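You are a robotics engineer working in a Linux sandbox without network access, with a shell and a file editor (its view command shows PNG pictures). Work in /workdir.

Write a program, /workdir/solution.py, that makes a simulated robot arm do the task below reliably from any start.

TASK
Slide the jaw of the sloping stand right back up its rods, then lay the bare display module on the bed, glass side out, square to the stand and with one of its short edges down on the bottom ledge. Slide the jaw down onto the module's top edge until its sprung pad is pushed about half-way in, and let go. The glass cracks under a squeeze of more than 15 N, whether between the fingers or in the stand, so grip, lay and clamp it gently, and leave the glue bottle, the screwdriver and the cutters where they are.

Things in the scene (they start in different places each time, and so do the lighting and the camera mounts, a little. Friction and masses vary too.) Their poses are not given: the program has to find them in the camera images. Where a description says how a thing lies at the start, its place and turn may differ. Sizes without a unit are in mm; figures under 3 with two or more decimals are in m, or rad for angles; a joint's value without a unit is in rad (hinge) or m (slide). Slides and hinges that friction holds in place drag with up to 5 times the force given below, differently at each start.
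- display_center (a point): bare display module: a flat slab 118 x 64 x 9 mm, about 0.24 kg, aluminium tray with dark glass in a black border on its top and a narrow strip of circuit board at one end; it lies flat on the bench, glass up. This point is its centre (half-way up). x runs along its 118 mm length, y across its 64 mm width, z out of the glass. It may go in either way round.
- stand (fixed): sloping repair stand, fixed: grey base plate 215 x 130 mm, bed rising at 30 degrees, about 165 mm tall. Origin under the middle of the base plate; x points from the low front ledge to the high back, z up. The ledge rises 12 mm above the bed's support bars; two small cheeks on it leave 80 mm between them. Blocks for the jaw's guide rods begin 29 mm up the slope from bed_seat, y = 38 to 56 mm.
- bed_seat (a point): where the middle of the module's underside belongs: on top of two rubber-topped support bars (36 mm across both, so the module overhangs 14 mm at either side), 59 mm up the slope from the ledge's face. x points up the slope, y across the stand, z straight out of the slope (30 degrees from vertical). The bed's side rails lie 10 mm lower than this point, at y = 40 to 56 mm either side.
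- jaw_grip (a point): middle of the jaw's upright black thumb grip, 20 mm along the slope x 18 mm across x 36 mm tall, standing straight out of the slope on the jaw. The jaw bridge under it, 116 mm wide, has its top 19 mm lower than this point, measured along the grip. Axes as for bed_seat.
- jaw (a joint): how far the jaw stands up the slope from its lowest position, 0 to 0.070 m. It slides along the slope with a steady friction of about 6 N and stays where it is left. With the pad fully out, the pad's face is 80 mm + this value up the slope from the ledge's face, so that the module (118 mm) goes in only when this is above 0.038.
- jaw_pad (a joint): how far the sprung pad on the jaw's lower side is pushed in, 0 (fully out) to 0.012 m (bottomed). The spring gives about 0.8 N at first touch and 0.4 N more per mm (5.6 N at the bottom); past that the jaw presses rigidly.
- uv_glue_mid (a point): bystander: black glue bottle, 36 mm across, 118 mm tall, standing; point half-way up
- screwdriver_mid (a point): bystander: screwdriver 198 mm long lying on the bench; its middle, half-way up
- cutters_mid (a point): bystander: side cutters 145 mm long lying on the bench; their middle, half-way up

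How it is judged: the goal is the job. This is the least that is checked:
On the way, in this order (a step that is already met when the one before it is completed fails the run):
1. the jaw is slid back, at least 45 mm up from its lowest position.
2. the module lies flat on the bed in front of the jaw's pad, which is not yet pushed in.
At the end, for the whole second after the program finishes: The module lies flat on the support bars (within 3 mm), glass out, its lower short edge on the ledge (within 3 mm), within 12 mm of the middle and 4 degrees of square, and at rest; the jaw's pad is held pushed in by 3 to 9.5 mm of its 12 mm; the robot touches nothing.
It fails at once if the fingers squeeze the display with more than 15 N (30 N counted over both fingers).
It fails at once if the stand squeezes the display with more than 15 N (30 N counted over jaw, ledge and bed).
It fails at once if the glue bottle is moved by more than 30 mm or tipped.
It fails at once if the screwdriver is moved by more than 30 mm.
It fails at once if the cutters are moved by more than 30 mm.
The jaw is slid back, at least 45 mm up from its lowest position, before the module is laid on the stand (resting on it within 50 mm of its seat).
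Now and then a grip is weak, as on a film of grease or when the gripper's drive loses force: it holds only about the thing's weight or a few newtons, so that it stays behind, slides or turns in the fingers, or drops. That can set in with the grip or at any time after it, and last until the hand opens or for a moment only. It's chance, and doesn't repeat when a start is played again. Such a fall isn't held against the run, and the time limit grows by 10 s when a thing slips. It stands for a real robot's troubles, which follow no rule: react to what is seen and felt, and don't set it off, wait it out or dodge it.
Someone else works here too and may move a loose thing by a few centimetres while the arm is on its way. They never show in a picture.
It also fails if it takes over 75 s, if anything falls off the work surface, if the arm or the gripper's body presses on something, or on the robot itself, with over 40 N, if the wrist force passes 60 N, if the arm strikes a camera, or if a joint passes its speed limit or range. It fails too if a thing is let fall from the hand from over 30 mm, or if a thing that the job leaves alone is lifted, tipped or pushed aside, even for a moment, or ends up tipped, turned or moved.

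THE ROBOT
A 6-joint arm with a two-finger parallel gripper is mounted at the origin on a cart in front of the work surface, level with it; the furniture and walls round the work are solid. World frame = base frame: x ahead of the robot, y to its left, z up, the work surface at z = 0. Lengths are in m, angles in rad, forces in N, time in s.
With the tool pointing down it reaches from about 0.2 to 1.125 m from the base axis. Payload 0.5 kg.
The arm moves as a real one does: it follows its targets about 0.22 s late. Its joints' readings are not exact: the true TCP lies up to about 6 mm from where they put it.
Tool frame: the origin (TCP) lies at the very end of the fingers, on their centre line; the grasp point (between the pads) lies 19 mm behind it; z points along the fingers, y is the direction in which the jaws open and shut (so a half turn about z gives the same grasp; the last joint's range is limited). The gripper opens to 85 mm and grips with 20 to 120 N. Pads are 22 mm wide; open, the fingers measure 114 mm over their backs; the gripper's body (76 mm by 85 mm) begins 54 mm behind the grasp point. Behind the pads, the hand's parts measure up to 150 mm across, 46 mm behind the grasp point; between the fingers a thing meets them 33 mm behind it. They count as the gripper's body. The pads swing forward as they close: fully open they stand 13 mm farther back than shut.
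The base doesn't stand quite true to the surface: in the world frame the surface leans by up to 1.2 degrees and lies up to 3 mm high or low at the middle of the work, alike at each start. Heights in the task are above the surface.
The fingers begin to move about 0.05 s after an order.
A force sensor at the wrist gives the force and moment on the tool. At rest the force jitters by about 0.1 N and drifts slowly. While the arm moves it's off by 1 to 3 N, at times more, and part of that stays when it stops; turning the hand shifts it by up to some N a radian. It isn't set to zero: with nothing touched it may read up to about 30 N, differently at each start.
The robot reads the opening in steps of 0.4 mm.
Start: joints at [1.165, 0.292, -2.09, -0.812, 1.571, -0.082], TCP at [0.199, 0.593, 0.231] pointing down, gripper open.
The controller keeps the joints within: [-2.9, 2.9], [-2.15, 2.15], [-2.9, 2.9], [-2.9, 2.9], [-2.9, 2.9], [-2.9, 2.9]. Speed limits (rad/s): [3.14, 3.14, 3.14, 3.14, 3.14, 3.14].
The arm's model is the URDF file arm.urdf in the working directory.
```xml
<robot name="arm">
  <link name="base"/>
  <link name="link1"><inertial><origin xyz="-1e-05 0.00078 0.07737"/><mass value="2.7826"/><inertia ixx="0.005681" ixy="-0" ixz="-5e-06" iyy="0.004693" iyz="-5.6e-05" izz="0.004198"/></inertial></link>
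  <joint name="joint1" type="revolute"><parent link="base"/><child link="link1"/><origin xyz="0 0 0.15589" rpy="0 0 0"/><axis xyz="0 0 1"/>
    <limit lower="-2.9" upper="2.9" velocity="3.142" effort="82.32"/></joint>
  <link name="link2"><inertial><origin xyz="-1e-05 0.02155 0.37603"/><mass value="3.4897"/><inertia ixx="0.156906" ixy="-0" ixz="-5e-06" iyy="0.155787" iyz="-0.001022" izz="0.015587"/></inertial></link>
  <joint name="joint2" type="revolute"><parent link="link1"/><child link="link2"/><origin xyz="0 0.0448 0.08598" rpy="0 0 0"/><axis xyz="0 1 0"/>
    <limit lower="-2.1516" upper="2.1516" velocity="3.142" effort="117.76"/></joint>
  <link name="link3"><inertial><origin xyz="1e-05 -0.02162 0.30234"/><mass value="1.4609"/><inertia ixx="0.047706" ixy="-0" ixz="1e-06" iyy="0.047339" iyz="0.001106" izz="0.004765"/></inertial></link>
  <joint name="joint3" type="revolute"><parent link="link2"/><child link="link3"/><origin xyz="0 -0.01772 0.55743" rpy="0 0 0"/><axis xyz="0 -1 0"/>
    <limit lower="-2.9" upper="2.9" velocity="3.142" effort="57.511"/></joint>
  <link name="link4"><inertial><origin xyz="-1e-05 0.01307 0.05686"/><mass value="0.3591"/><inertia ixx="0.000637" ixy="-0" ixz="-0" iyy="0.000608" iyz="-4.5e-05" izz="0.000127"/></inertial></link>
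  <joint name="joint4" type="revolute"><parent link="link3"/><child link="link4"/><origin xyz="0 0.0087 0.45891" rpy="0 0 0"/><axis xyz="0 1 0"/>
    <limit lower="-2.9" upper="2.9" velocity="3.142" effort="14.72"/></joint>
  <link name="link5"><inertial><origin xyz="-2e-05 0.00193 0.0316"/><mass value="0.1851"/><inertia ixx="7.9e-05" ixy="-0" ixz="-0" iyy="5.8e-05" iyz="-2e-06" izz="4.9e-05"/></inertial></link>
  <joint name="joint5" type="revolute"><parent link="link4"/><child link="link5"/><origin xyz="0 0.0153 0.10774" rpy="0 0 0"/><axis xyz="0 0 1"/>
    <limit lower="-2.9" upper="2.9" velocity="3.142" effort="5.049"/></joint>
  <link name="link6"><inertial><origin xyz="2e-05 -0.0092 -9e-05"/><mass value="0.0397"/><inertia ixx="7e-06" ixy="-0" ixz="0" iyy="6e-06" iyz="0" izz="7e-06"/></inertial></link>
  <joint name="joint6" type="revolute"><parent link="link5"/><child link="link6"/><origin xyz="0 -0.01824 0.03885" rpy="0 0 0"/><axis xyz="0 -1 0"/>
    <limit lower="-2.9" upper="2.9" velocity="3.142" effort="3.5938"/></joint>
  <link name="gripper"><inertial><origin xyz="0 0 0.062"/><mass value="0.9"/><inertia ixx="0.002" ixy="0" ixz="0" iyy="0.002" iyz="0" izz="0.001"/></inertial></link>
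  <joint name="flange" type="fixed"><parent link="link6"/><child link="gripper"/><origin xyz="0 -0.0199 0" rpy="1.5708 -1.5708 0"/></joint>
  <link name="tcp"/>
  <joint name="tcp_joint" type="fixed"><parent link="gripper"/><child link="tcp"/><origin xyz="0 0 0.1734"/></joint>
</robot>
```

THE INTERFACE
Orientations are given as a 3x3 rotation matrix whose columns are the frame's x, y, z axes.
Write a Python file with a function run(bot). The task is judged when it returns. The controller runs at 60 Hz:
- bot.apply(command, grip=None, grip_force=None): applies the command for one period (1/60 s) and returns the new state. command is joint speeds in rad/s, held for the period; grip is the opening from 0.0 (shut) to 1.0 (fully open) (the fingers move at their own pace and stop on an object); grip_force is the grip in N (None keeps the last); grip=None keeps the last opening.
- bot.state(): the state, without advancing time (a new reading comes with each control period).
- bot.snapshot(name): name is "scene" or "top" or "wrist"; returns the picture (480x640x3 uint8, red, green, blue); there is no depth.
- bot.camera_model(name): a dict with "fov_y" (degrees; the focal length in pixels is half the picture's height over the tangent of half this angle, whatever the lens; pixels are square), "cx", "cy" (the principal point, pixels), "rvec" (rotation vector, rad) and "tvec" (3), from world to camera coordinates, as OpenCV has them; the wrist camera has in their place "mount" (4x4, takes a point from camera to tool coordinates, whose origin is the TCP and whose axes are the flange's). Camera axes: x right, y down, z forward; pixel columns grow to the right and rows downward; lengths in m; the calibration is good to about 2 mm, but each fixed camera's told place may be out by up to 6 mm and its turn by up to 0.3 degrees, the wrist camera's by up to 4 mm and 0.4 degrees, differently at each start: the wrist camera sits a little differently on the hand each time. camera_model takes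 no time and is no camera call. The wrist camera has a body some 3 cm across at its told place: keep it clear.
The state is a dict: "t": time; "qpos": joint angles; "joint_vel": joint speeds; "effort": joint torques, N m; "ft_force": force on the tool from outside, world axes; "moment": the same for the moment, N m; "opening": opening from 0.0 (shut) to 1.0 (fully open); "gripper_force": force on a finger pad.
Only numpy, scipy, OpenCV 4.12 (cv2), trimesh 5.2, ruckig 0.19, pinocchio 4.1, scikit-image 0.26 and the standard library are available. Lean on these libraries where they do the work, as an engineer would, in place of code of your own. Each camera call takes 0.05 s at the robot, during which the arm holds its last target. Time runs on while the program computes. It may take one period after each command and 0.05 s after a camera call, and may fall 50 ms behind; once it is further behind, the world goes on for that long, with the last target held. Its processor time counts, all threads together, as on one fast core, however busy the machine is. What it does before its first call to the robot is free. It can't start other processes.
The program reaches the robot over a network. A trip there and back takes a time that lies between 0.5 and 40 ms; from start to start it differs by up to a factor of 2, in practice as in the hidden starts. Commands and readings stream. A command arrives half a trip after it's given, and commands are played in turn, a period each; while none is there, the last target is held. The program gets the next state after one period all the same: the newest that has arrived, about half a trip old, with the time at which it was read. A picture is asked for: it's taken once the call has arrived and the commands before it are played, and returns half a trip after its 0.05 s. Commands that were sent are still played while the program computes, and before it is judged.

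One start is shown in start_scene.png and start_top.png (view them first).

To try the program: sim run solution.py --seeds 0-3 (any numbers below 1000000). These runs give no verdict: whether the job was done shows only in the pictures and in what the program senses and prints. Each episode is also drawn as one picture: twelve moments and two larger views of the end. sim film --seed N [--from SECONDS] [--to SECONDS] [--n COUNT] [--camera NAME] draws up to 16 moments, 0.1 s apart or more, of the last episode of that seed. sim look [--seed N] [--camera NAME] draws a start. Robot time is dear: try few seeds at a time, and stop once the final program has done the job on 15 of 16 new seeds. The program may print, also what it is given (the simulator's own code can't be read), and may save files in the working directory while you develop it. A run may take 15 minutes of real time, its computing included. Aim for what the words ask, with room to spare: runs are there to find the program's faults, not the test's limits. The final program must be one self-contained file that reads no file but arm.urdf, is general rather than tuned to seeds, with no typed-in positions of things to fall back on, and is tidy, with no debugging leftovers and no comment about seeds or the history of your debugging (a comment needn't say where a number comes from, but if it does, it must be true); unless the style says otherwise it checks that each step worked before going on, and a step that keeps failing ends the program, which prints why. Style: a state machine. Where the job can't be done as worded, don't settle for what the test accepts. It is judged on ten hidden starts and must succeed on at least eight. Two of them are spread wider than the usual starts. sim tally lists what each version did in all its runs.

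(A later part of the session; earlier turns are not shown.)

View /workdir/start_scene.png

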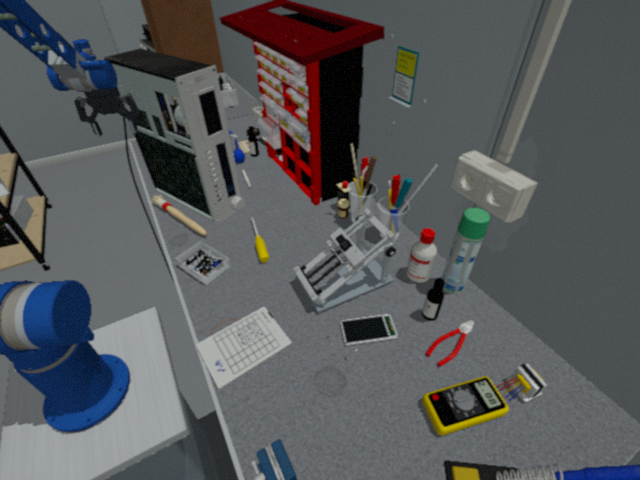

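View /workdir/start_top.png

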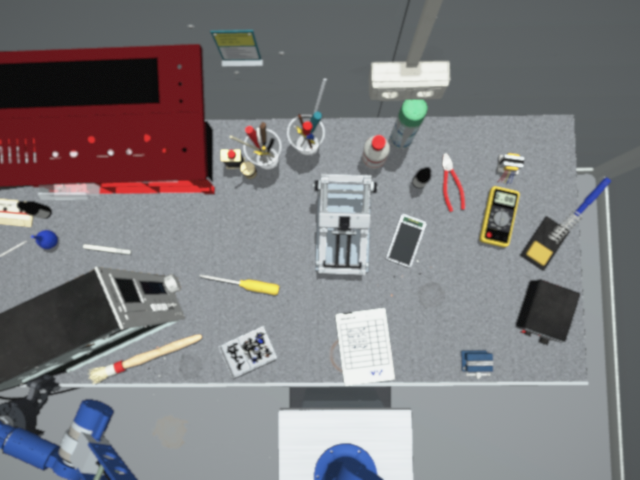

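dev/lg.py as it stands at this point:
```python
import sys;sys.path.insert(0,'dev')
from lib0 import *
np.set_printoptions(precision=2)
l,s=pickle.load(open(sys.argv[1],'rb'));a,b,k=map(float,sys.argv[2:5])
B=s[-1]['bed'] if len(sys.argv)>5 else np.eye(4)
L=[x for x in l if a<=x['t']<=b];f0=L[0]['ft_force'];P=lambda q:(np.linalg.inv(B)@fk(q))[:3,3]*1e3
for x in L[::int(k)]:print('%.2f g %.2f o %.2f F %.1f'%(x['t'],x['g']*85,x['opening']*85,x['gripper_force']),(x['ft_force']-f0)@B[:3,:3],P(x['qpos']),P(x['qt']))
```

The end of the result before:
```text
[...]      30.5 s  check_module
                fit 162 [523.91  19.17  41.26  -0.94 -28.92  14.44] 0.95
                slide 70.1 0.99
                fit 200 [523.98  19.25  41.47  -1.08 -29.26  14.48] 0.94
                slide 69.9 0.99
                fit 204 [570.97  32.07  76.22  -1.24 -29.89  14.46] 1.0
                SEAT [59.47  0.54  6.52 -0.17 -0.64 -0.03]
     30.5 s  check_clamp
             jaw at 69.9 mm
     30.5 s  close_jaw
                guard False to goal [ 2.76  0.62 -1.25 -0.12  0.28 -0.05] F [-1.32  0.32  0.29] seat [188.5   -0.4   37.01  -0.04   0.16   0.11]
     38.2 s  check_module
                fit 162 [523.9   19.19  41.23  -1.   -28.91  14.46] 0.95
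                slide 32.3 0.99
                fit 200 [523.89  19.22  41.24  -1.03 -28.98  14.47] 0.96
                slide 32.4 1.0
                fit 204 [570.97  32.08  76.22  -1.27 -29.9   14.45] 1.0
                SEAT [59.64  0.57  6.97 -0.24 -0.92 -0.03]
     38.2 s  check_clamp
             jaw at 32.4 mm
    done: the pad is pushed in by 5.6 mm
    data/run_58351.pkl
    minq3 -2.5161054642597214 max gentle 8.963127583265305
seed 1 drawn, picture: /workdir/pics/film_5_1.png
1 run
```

View /workdir/pics/film_5_1.png

```bash
cd /workdir; python dev/lg.py data/run_58351.pkl 17.8 22 4;  python dev/lg.py data/run_58351.pkl 26 29.2 4 b; python dev/lg.py data/run_58351.pkl 31.5 37 6 b
python -c "
import pickle,cv2,numpy as np
l,s=pickle.load(open('data/run_58351.pkl','rb'))
im=[cv2.resize(x['im'][...,::-1],None,fx=1.5,fy=1.5,interpolation=cv2.INTER_CUBIC) for x in s[-4:]]
cv2.imwrite('m.png',np.vstack([np.hstack(im[i:i+2]) for i in (0,2)]))"
```

View /workdir/m.png

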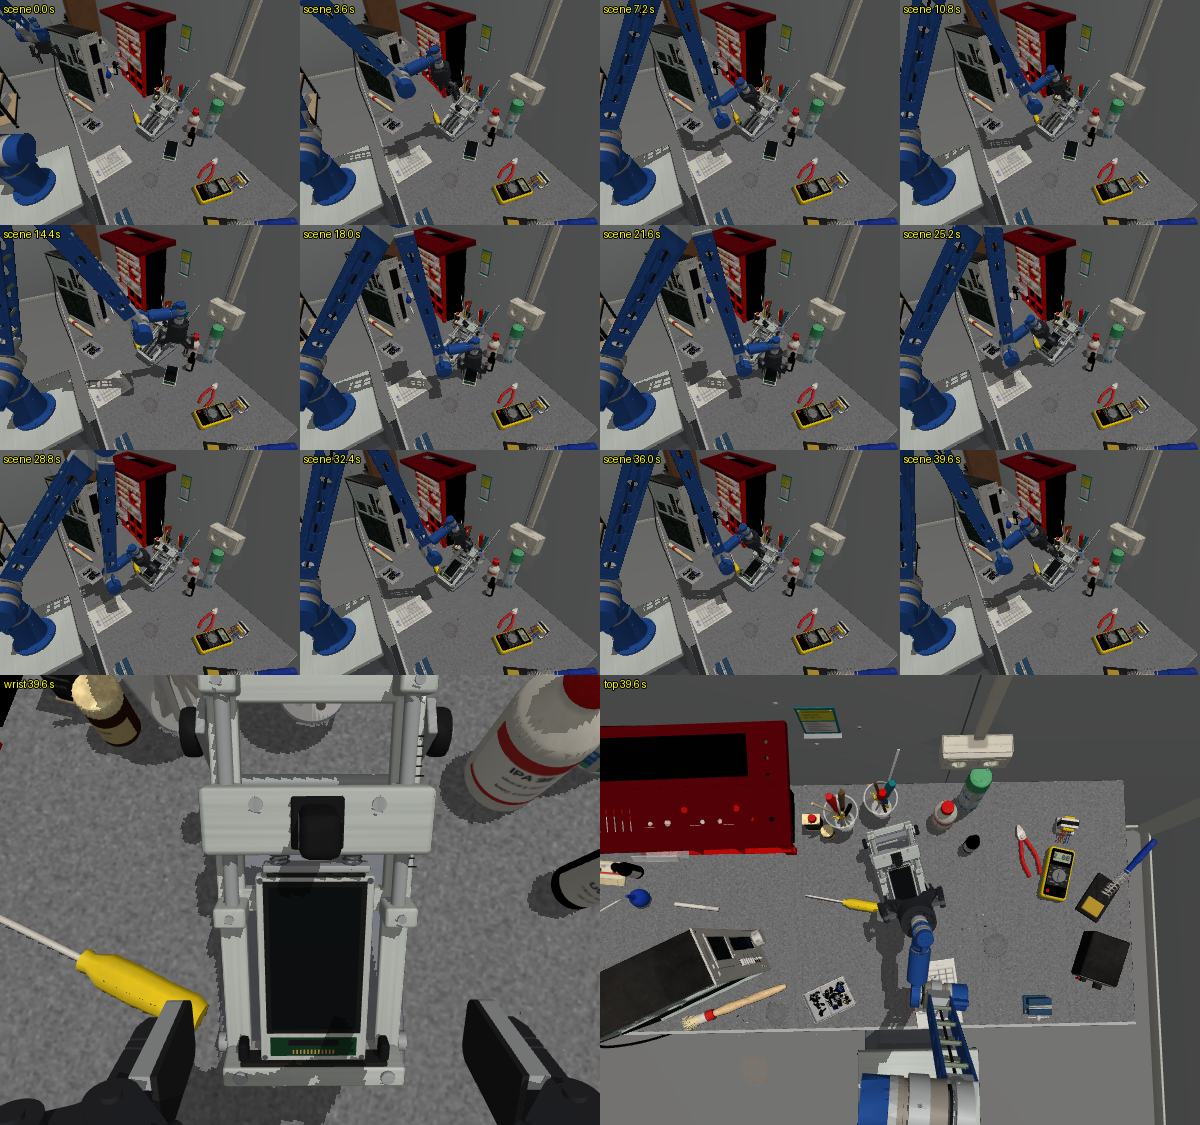

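```text
17.81 g 76.67 o 77.83 F 0.0 [0. 0. 0.] [ 579.86 -132.56   -6.73] [ 579.78 -132.5    -6.74]
17.88 g 74.00 o 76.28 F 0.0 [-0.1  -0.2  -0.26] [ 579.86 -132.56   -6.75] [ 579.78 -132.5    -6.74]
17.94 g 71.33 o 73.55 F 0.0 [ 0.01  0.03 -0.03] [ 579.85 -132.56   -6.76] [ 579.78 -132.5    -6.74]
18.01 g 68.86 o 70.83 F 0.0 [ 0.02  0.11 -0.19] [ 579.84 -132.55   -6.78] [ 579.78 -132.5    -6.74]
18.07 g 67.19 o 68.49 F 0.0 [0.08 0.17 0.06] [ 579.84 -132.55   -6.79] [ 579.78 -132.5    -6.74]
18.14 g 66.09 o 66.94 F 0.0 [ 0.   -0.13 -0.34] [ 579.84 -132.55   -6.8 ] [ 579.78 -132.5    -6.74]
18.21 g 65.37 o 66.16 F 0.0 [-0.16  0.14 -0.41] [ 579.83 -132.55   -6.81] [ 579.78 -132.5    -6.74]
18.27 g 64.90 o 65.38 F 0.1 [ 0.5  -0.44  0.07] [ 579.89 -132.59   -6.77] [ 579.78 -132.5    -6.74]
18.34 g 64.70 o 64.99 F 0.2 [ 0.54 -0.25  0.29] [ 579.99 -132.62   -6.7 ] [ 579.78 -132.5    -6.74]
18.41 g 64.70 o 64.60 F 0.2 [ 0.35 -0.45  0.4 ] [ 580.   -132.62   -6.69] [ 579.78 -132.5    -6.74]
18.48 g 64.38 o 64.60 F 0.3 [ 0.31 -0.37  0.53] [ 580.   -132.62   -6.69] [ 579.78 -132.5    -6.74]
18.54 g 64.38 o 64.60 F 0.2 [ 0.25 -0.25  0.47] [ 580.   -132.62   -6.69] [ 579.78 -132.5    -6.74]
18.61 g 64.38 o 64.21 F 0.2 [ 0.38 -0.24  0.17] [ 579.99 -132.61   -6.7 ] [ 579.78 -132.5    -6.74]
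18.68 g 64.06 o 64.21 F 0.1 [ 0.32 -0.42 -0.11] [ 580.01 -132.63   -6.68] [ 579.78 -132.5    -6.74]
18.74 g 64.06 o 64.21 F 0.2 [ 0.26 -0.14  0.35] [ 579.99 -132.62   -6.69] [ 579.78 -132.5    -6.74]
18.81 g 63.74 o 64.21 F 0.2 [ 0.4  -0.31  0.26] [ 579.99 -132.61   -6.7 ] [ 579.78 -132.5    -6.74]
18.88 g 63.74 o 63.82 F 0.2 [ 0.12 -0.36  0.27] [ 579.99 -132.61   -6.7 ] [ 579.78 -132.5    -6.74]
18.94 g 63.43 o 63.82 F 0.2 [ 0.31 -0.42  0.36] [ 580.   -132.61   -6.7 ] [ 579.78 -132.5    -6.74]
19.01 g 63.43 o 63.43 F 5.6 [-0.76 -0.19  2.82] [ 580.   -132.62   -6.64] [ 579.78 -132.5    -6.74]
19.07 g 63.43 o 63.43 F 5.8 [-0.83 -0.24  3.12] [ 580.01 -132.63   -6.65] [ 579.78 -132.5    -6.74]
19.14 g 63.43 o 63.43 F 5.8 [-0.8  -0.17  3.42] [ 580.01 -132.62   -6.65] [ 579.78 -132.5    -6.7 ]
19.21 g 63.43 o 63.43 F 5.8 [-0.96 -0.05  3.15] [ 580.01 -132.63   -6.65] [ 579.78 -132.5    -6.24]
19.27 g 63.43 o 63.43 F 5.8 [-0.96 -0.19  3.17] [ 580.01 -132.63   -6.64] [ 579.78 -132.49   -5.77]
19.34 g 63.43 o 63.43 F 5.8 [-1.01 -0.05  3.16] [ 580.01 -132.62   -6.65] [ 579.78 -132.49   -5.74]
19.41 g 63.43 o 63.43 F 5.8 [-0.89  0.02  3.31] [ 580.   -132.62   -6.65] [ 579.78 -132.49   -5.74]
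19.48 g 63.43 o 63.43 F 5.8 [-0.85  0.11  3.2 ] [ 580.01 -132.62   -6.65] [ 579.78 -132.49   -5.74]
19.54 g 63.43 o 63.43 F 5.8 [-1.01 -0.36  3.36] [ 580.   -132.62   -6.65] [ 579.78 -132.49   -5.74]
19.61 g 63.43 o 63.43 F 5.8 [-1.03 -0.13  3.34] [ 580.   -132.62   -6.65] [ 579.78 -132.49   -5.74]
19.68 g 63.43 o 63.43 F 5.8 [-1.08 -0.04  3.36] [ 580.01 -132.63   -6.65] [ 579.78 -132.49   -5.74]
19.74 g 63.43 o 63.43 F 5.8 [-1.   -0.3   3.62] [ 580.   -132.62   -6.65] [ 579.78 -132.49   -5.64]
19.81 g 63.43 o 63.43 F 5.9 [-0.52 -0.47  4.78] [ 580.   -132.63   -6.66] [ 579.77 -132.48   -5.08]
19.88 g 63.43 o 63.43 F 6.0 [-0.21 -0.11  5.76] [ 580.   -132.63   -6.66] [ 579.77 -132.48   -4.74]
19.94 g 63.43 o 63.43 F 6.2 [-1.7   0.2   7.63] [ 580.01 -132.63   -6.67] [ 579.77 -132.48   -4.74]
20.01 g 63.43 o 63.43 F 6.3 [-1.72  0.26  8.24] [ 580.   -132.63   -6.68] [ 579.77 -132.48   -4.74]
20.07 g 63.43 o 63.43 F 6.3 [-1.91  0.03  8.49] [ 580.   -132.62   -6.69] [ 579.77 -132.48   -4.74]
20.14 g 63.43 o 63.43 F 6.4 [-2.12  0.1   9.23] [ 580.01 -132.63   -6.69] [ 579.77 -132.48   -4.74]
20.21 g 63.43 o 63.43 F 6.4 [-1.98  0.17  9.26] [ 580.   -132.63   -6.7 ] [ 579.77 -132.48   -4.74]
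20.27 g 63.43 o 63.43 F 6.4 [-2.    0.43  9.56] [ 580.   -132.62   -6.7 ] [ 579.77 -132.48   -4.74]
20.34 g 63.43 o 63.43 F 6.4 [-1.92  0.33  9.39] [ 580.   -132.63   -6.7 ] [ 579.77 -132.48   -4.54]
20.41 g 63.43 o 63.43 F 6.4 [-1.85  0.16  9.35] [ 580.   -132.63   -6.7 ] [ 579.77 -132.47   -3.94]
20.48 g 63.43 o 63.43 F 6.4 [-1.88  0.35  9.62] [ 580.   -132.62   -6.7 ] [ 579.77 -132.47   -3.74]
20.54 g 63.43 o 63.43 F 6.1 [ 0.24 -0.23  6.29] [ 579.99 -132.62   -6.69] [ 579.77 -132.47   -3.74]
20.61 g 63.43 o 63.43 F 6.1 [-0.55 -0.21  6.05] [ 579.99 -132.63   -6.69] [ 579.77 -132.47   -3.74]
20.68 g 63.43 o 63.43 F 6.0 [-0.13 -0.23  5.7 ] [ 579.98 -132.62   -6.68] [ 579.77 -132.47   -3.74]
20.74 g 63.43 o 63.43 F 6.0 [-0.04 -0.21  5.59] [ 579.99 -132.62   -6.68] [ 579.77 -132.47   -3.74]
20.81 g 63.43 o 63.43 F 6.0 [-0.07 -0.38  5.62] [ 579.98 -132.62   -6.67] [ 579.77 -132.47   -3.74]
20.88 g 63.43 o 63.43 F 6.0 [-0.11 -0.36  5.35] [ 579.98 -132.62   -6.68] [ 579.77 -132.47   -3.73]
20.94 g 63.43 o 63.43 F 6.0 [ 0.02 -0.3   5.31] [ 579.98 -132.62   -6.67] [ 579.77 -132.46   -3.4 ]
21.01 g 63.43 o 63.43 F 5.9 [ 0.37 -0.42  4.5 ] [ 579.97 -132.62   -6.67] [ 579.76 -132.46   -2.83]
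21.07 g 63.43 o 63.43 F 5.8 [ 0.58 -0.64  2.71] [ 579.82 -132.56   -6.62] [ 579.76 -132.46   -2.74]
21.14 g 63.43 o 63.43 F 5.8 [ 0.22 -0.3  -0.69] [ 579.39 -132.41   -6.53] [ 579.76 -132.46   -2.74]
21.21 g 63.43 o 63.43 F 5.8 [-0.13 -0.07 -2.44] [ 579.14 -132.33   -6.35] [ 579.76 -132.46   -2.74]
21.27 g 63.43 o 63.43 F 5.9 [ 0.2   0.15 -2.55] [ 579.38 -132.41   -5.73] [ 579.76 -132.46   -2.74]
21.34 g 63.43 o 63.43 F 5.9 [-0.03  0.04 -2.55] [ 579.68 -132.5    -4.98] [ 579.76 -132.46   -2.74]
21.41 g 63.31 o 63.43 F 5.9 [ 0.03 -0.28 -2.4 ] [ 579.96 -132.59   -4.27] [ 579.76 -132.46   -2.74]
21.48 g 63.31 o 63.43 F 8.2 [ 0.14  0.13 -2.38] [ 580.19 -132.67   -3.68] [ 579.76 -132.46   -2.74]
21.54 g 63.31 o 63.43 F 8.3 [-0.1   0.03 -2.42] [ 580.36 -132.72   -3.25] [ 579.76 -132.46   -2.74]
21.66 g 63.31 o 63.43 F 8.3 [ 0.    0.1  -2.33] [ 580.53 -132.78   -2.8 ] [ 579.76 -132.46   -2.74]
21.73 g 63.31 o 63.43 F 8.3 [-0.22 -0.36 -2.1 ] [ 580.58 -132.79   -2.67] [ 579.77 -132.45   -2.28]
21.79 g 63.31 o 63.43 F 8.3 [ 0.08  0.26 -2.52] [ 580.63 -132.8    -2.53] [ 579.78 -132.42    0.33]
21.86 g 63.31 o 63.43 F 8.3 [-0.08 -0.04 -2.14] [ 580.75 -132.84   -1.87] [ 579.78 -132.36    4.26]
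21.93 g 63.31 o 63.43 F 8.3 [-0.19 -0.38 -3.06] [ 580.46 -132.66   -0.4 ] [ 579.76 -132.3     8.26]
21.99 g 63.31 o 63.43 F 8.3 [-0.43 -0.41 -2.52] [ 580.04 -132.53    1.97] [ 579.76 -132.24   12.26]
26.00 g 63.31 o 63.43 F 8.3 [0. 0. 0.] [62.94  0.32 -0.64] [62.68 -0.09 -1.29]
26.07 g 63.31 o 63.43 F 8.3 [ 0.14 -0.18 -0.11] [63.    0.31 -0.8 ] [62.68 -0.09 -1.29]
26.13 g 63.31 o 63.43 F 8.3 [-0.19 -0.17 -0.2 ] [63.06  0.29 -0.85] [62.68 -0.09 -1.29]
26.20 g 63.31 o 63.43 F 8.3 [-0.   -0.04 -0.12] [63.1   0.28 -0.88] [62.68 -0.09 -1.29]
26.27 g 63.31 o 63.43 F 8.3 [ 0.05 -0.25 -0.11] [63.13  0.27 -0.9 ] [62.68 -0.09 -1.29]
26.33 g 63.31 o 63.43 F 8.3 [ 0.14 -0.2  -0.07] [63.14  0.27 -0.92] [63.22  0.22 -0.88]
26.40 g 63.31 o 63.43 F 8.3 [ 0.14 -0.09 -0.19] [63.14  0.26 -0.93] [63.16  0.22 -0.9 ]
26.47 g 63.31 o 63.43 F 8.3 [-0.09  0.02 -0.22] [63.13  0.26 -0.95] [62.82  0.2  -0.96]
26.53 g 63.31 o 63.43 F 8.3 [-0.38 -0.28 -0.03] [63.11  0.26 -0.98] [62.3   0.18 -1.07]
26.60 g 63.31 o 63.43 F 8.3 [-0.06 -0.03 -0.12] [63.08  0.26 -1.06] [61.78  0.16 -1.17]
26.67 g 63.31 o 63.43 F 8.3 [ 0.02 -0.18  0.08] [63.    0.27 -1.2 ] [61.25  0.13 -1.27]
26.73 g 63.31 o 63.43 F 8.3 [-0.15 -0.18  0.22] [62.9   0.27 -1.37] [60.73  0.11 -1.37]
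26.80 g 63.31 o 63.43 F 8.3 [-0.23 -0.33  0.3 ] [62.8   0.27 -1.56] [60.2   0.09 -1.47]
26.87 g 63.31 o 63.43 F 8.3 [-0.02 -0.31  0.05] [62.69  0.28 -1.76] [59.68  0.07 -1.57]
26.93 g 63.31 o 63.43 F 8.3 [ 0.05 -0.1   0.21] [62.58  0.28 -1.96] [59.16  0.05 -1.67]
27.00 g 63.31 o 63.43 F 8.3 [ 0.55 -0.44 -0.05] [62.46  0.29 -2.15] [58.63  0.03 -1.76]
27.07 g 63.31 o 63.43 F 8.3 [ 0.14 -0.04  0.21] [61.66  0.52 -2.2 ] [58.11  0.   -1.86]
27.13 g 63.31 o 63.43 F 8.3 [ 2.16 -0.8   0.51] [60.79  0.79 -2.17] [57.59 -0.02 -1.95]
27.20 g 63.31 o 63.43 F 8.3 [ 3.16 -1.05 -0.1 ] [60.8   0.81 -2.02] [57.06 -0.04 -2.05]
27.27 g 63.31 o 63.43 F 8.3 [ 4.56 -1.14 -0.03] [60.79  0.83 -1.98] [59.46  0.53 -2.04]
27.33 g 63.31 o 63.43 F 8.3 [ 5.09 -1.55  0.02] [60.8   0.86 -1.98] [60.8   0.82 -2.01]
27.40 g 63.31 o 63.43 F 8.3 [ 5.23 -1.39 -0.05] [60.8   0.86 -1.98] [60.8   0.82 -2.01]
27.47 g 63.31 o 63.43 F 8.3 [ 4.92 -1.41  0.18] [60.8   0.86 -1.97] [60.8   0.82 -2.01]
27.53 g 63.31 o 63.43 F 8.3 [ 5.04 -1.18 -0.03] [60.81  0.86 -1.97] [60.8   0.82 -2.01]
27.60 g 63.31 o 63.43 F 8.3 [ 5.1  -1.49 -0.02] [60.81  0.85 -1.98] [60.8   0.82 -2.02]
27.67 g 63.31 o 63.43 F 8.3 [ 5.1  -1.49  0.16] [60.8   0.86 -1.98] [60.8   0.82 -2.16]
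27.73 g 63.31 o 63.43 F 8.3 [ 4.9  -1.46 -0.02] [60.81  0.86 -1.97] [60.8   0.82 -2.51]
27.80 g 63.31 o 63.43 F 8.3 [ 5.   -1.44 -0.06] [60.8   0.86 -1.98] [60.81  0.82 -2.91]
27.87 g 63.31 o 63.43 F 8.3 [ 5.92 -1.53  0.17] [60.79  0.85 -2.03] [60.81  0.81 -3.31]
27.93 g 63.31 o 63.43 F 8.3 [ 6.27 -1.57  0.11] [60.79  0.86 -2.04] [60.81  0.81 -3.71]
28.00 g 63.31 o 63.43 F 8.3 [ 6.11 -1.7   0.32] [60.79  0.86 -2.04] [60.81  0.81 -4.11]
28.07 g 63.31 o 63.43 F 8.4 [ 8.09 -1.92  0.47] [60.77  0.85 -2.19] [60.81  0.81 -4.51]
28.13 g 63.31 o 63.43 F 8.4 [10.53 -1.92  1.5 ] [60.75  0.84 -2.41] [60.81  0.81 -4.91]
28.20 g 63.31 o 63.43 F 8.5 [ 9.86 -1.66  1.63] [60.73  0.8  -2.72] [60.81  0.81 -5.31]
28.27 g 63.31 o 63.43 F 8.8 [ 9.43 -1.52  5.61] [60.71  0.8  -2.89] [60.82  0.81 -5.71]
28.33 g 63.31 o 63.43 F 9.0 [ 9.13 -1.74  6.18] [60.72  0.79 -2.91] [60.72  0.8  -2.89]
28.40 g 63.31 o 63.43 F 8.9 [ 8.85 -1.62  6.  ] [60.72  0.8  -2.9 ] [60.72  0.8  -2.89]
28.47 g 63.31 o 63.43 F 8.9 [ 8.89 -1.67  6.23] [60.72  0.8  -2.9 ] [60.72  0.8  -2.89]
28.53 g 63.31 o 63.43 F 8.9 [ 8.74 -1.75  6.34] [60.72  0.8  -2.9 ] [60.72  0.8  -2.89]
28.60 g 78.00 o 63.43 F 8.9 [ 8.93 -1.86  6.34] [60.72  0.8  -2.9 ] [60.72  0.8  -2.89]
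28.67 g 78.00 o 71.61 F 0.0 [ 1.11 -0.35  2.06] [59.49  1.13 -3.09] [60.72  0.8  -2.89]
28.73 g 78.00 o 77.83 F 0.0 [0.39 0.05 1.66] [59.4   1.15 -3.14] [60.72  0.8  -2.89]
28.80 g 78.00 o 77.83 F 0.0 [0.51 0.01 1.76] [59.4   1.14 -3.13] [60.72  0.8  -2.87]
28.87 g 78.00 o 77.83 F 0.0 [ 0.95 -0.26  1.81] [59.44  1.14 -3.12] [60.72  0.79 -2.38]
28.93 g 78.00 o 77.83 F 0.0 [ 1.25 -0.21  1.82] [59.47  1.13 -3.12] [60.73  0.78 -0.18]
29.00 g 78.00 o 77.83 F 0.0 [ 1.35 -0.14  1.78] [59.48  1.13 -3.12] [60.74  0.77  4.82]
29.07 g 78.00 o 77.83 F 0.0 [ 0.92 -0.27  0.38] [58.45  1.42 -3.19] [60.68  0.77 12.15]
29.13 g 78.00 o 77.83 F 0.0 [ 0.98 -0.31  1.13] [57.34  1.74 -0.94] [60.54  0.81 19.46]
29.20 g 78.00 o 77.83 F 0.0 [0.43 0.16 1.44] [57.3   1.76  4.17] [60.39  0.86 24.42]
31.50 g 36.00 o 36.19 F 0.0 [0. 0. 0.] [187.97  -3.12  69.77] [185.42  -0.01  60.3 ]
31.60 g 36.00 o 36.19 F 0.0 [-0.41 -0.33 -0.83] [187.83  -1.99  65.34] [185.44  -0.01  53.84]
31.70 g 36.00 o 36.19 F 0.0 [-0.92 -0.69  0.2 ] [187.39  -1.2   60.04] [185.44  -0.01  46.84]
31.80 g 36.00 o 36.19 F 0.0 [-0.13 -0.53 -0.03] [187.84  -0.87  54.02] [185.43  -0.01  39.84]
31.90 g 36.00 o 36.19 F 0.0 [-0.26 -0.83 -0.61] [187.97  -0.69  47.19] [185.44  -0.01  32.84]
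32.00 g 36.00 o 36.19 F 0.0 [-0.61 -0.59 -0.35] [188.03  -0.61  40.19] [185.41  -0.    26.96]
32.10 g 36.00 o 36.19 F 0.0 [-0.53 -0.11 -1.07] [188.    -0.58  33.63] [185.4   0.   26. ]
32.20 g 36.00 o 36.19 F 0.0 [-0.33 -0.56 -0.64] [187.85  -0.56  29.38] [185.4   0.   26. ]
32.30 g 36.00 o 36.19 F 0.0 [-0.18 -0.48 -0.5 ] [187.94  -0.58  27.69] [185.4   0.   26. ]
32.40 g 36.00 o 36.19 F 0.0 [-0.24 -0.45 -0.62] [188.16  -0.62  27.25] [185.4   0.   26. ]
32.50 g 22.00 o 29.97 F 0.0 [-0.17 -0.44 -0.5 ] [188.34  -0.66  27.19] [185.4   0.   26. ]
32.60 g 22.00 o 22.18 F 0.0 [-0.24 -0.45 -0.53] [188.4   -0.68  27.17] [185.4   0.   26. ]
32.70 g 0.00 o 16.73 F 69.8 [-7.23  5.83 16.32] [188.5    0.94  27.35] [188.53  -0.65  27.18]
32.80 g 0.00 o 16.73 F 71.1 [-8.62  3.96 13.73] [188.51   0.95  27.35] [188.53  -0.65  27.18]
32.90 g 0.00 o 16.73 F 71.1 [-8.67  4.06 13.92] [188.51   0.96  27.35] [188.53  -0.65  27.18]
33.00 g 0.00 o 16.73 F 71.1 [-8.63  3.84 14.17] [188.51   0.96  27.35] [188.45  -0.6   27.25]
33.10 g 0.00 o 16.73 F 71.1 [-8.66  4.03 14.03] [188.51   0.95  27.35] [187.53  -0.43  27.15]
33.20 g 0.00 o 16.73 F 71.0 [-8.82  3.68 12.92] [188.52   0.95  27.36] [186.08  -0.26  26.81]
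33.30 g 0.00 o 16.73 F 70.1 [-5.9   3.06  6.97] [188.5    0.96  27.4 ] [184.43  -0.1   26.34]
33.40 g 0.00 o 16.73 F 70.2 [-4.35  2.66  7.85] [188.52   0.96  27.4 ] [182.63   0.03  25.7 ]
33.50 g 0.00 o 16.73 F 70.3 [-1.45  2.09  8.53] [188.56   0.95  27.41] [180.83   0.15  25.08]
33.60 g 0.00 o 16.73 F 70.4 [0.84 1.62 9.14] [188.59   0.95  27.43] [179.03   0.25  24.46]
33.70 g 0.00 o 16.73 F 70.5 [3.77 1.35 9.9 ] [188.63   0.94  27.44] [177.23   0.33  23.86]
33.80 g 0.00 o 16.73 F 70.5 [6.37 0.39 9.32] [188.7    0.92  27.44] [175.43   0.39  23.27]
33.90 g 0.00 o 16.73 F 70.5 [ 8.73 -0.13  9.83] [188.74   0.92  27.45] [173.63   0.42  22.68]
34.00 g 0.00 o 16.73 F 70.8 [10.14 -1.14 11.56] [188.72   0.91  27.45] [171.83   0.42  22.11]
34.10 g 0.00 o 16.73 F 71.1 [ 9.71 -3.22 13.36] [188.01   0.92  27.43] [170.07   0.38  21.58]
34.20 g 0.00 o 16.73 F 71.4 [ 9.7  -5.57 16.18] [187.11   0.93  27.41] [168.06   0.25  21.77]
34.30 g 0.00 o 16.73 F 71.4 [ 9.9  -4.73 16.17] [185.65   0.9   27.39] [165.36   0.05  22.13]
34.40 g 0.00 o 16.73 F 71.3 [ 9.78 -4.19 14.53] [183.27   0.87  27.37] [162.6   -0.13  22.49]
34.50 g 0.00 o 16.73 F 71.2 [10.82 -3.88 13.54] [180.47   0.85  27.34] [159.5   -0.28  22.82]
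34.60 g 0.00 o 16.73 F 71.1 [10.41 -3.59 12.29] [177.39   0.83  27.3 ] [156.09  -0.42  23.13]
34.70 g 0.00 o 16.73 F 70.9 [10.28 -3.58 11.34] [174.02   0.82  27.27] [152.46  -0.55  23.42]
34.80 g 0.00 o 16.73 F 70.8 [10.14 -3.62 10.3 ] [170.37   0.8   27.22] [148.49  -0.68  23.67]
34.90 g 0.00 o 16.73 F 70.6 [10.4  -3.7   8.56] [166.47   0.78  27.18] [144.93  -0.81  23.9 ]
35.00 g 0.00 o 16.73 F 70.6 [10.29 -3.48  8.71] [162.53   0.75  27.13] [142.77  -0.93  24.1 ]
35.10 g 0.00 o 16.73 F 70.5 [10.81 -2.64  7.91] [159.21   0.74  27.1 ] [141.63  -1.04  24.29]
35.20 g 0.00 o 16.73 F 70.2 [10.61 -2.54  6.17] [156.89   0.72  27.07] [140.83  -1.14  24.47]
35.30 g 0.00 o 16.73 F 70.1 [11.86 -1.66  4.69] [155.89   0.72  27.07] [139.69  -1.22  24.61]
35.40 g 0.00 o 16.73 F 69.9 [12.29 -1.31  3.55] [154.88   0.71  27.06] [138.66  -1.28  24.72]
35.50 g 0.00 o 16.73 F 69.8 [12.76 -2.16  3.08] [153.86   0.71  27.05] [138.    -1.32  24.81]
35.60 g 0.00 o 16.73 F 69.7 [13.   -1.6   2.55] [153.04   0.7   27.05] [137.4   -1.38  24.88]
35.70 g 0.00 o 16.73 F 69.6 [13.38 -1.59  2.02] [152.38   0.7   27.04] [136.8   -1.42  24.94]
35.80 g 0.00 o 16.73 F 69.6 [13.5  -1.04  1.33] [151.8    0.69  27.03] [136.4   -1.45  24.97]
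35.90 g 0.00 o 16.73 F 69.6 [13.67 -0.92  1.34] [151.31   0.69  27.03] [136.4   -1.45  24.97]
36.00 g 0.00 o 16.73 F 69.5 [13.68 -1.23  1.07] [151.06   0.69  27.03] [141.31  -0.77  25.62]
36.10 g 0.00 o 16.73 F 69.4 [13.19 -1.11 -0.76] [151.03   0.69  27.04] [151.12   0.69  27.03]
36.20 g 0.00 o 16.73 F 69.7 [6.11 0.41 3.35] [151.1    0.68  27.02] [151.12   0.69  27.03]
36.30 g 36.00 o 20.63 F 0.0 [-1.38 -0.75 -1.57] [150.79   0.55  26.82] [151.12   0.69  27.03]
36.40 g 36.00 o 34.64 F 0.0 [ 0.36 -0.91 -0.03] [150.96   0.5   26.86] [151.12   0.69  27.03]
36.50 g 36.00 o 35.80 F 0.0 [-0.36 -0.28 -0.69] [150.86   0.53  26.83] [151.12   0.69  27.08]
36.60 g 36.00 o 36.19 F 0.0 [-0.09 -0.58 -0.41] [150.92   0.52  26.84] [151.15   0.68  28.95]
36.70 g 36.00 o 36.19 F 0.0 [-0.26 -0.37 -0.35] [150.89   0.53  26.83] [151.25   0.65  36.47]
36.80 g 36.00 o 36.19 F 0.0 [-1.02 -0.39 -1.75] [150.7    0.67  27.64] [151.28   0.64  48.79]
36.90 g 36.00 o 36.19 F 0.0 [-0.97 -0.75 -0.88] [150.43   1.79  34.96] [151.17   0.67  58.38]
37.00 g 36.00 o 36.19 F 0.0 [ 0.02 -0.57  0.24] [150.91   2.95  45.88] [151.12   0.69  61.75]
```

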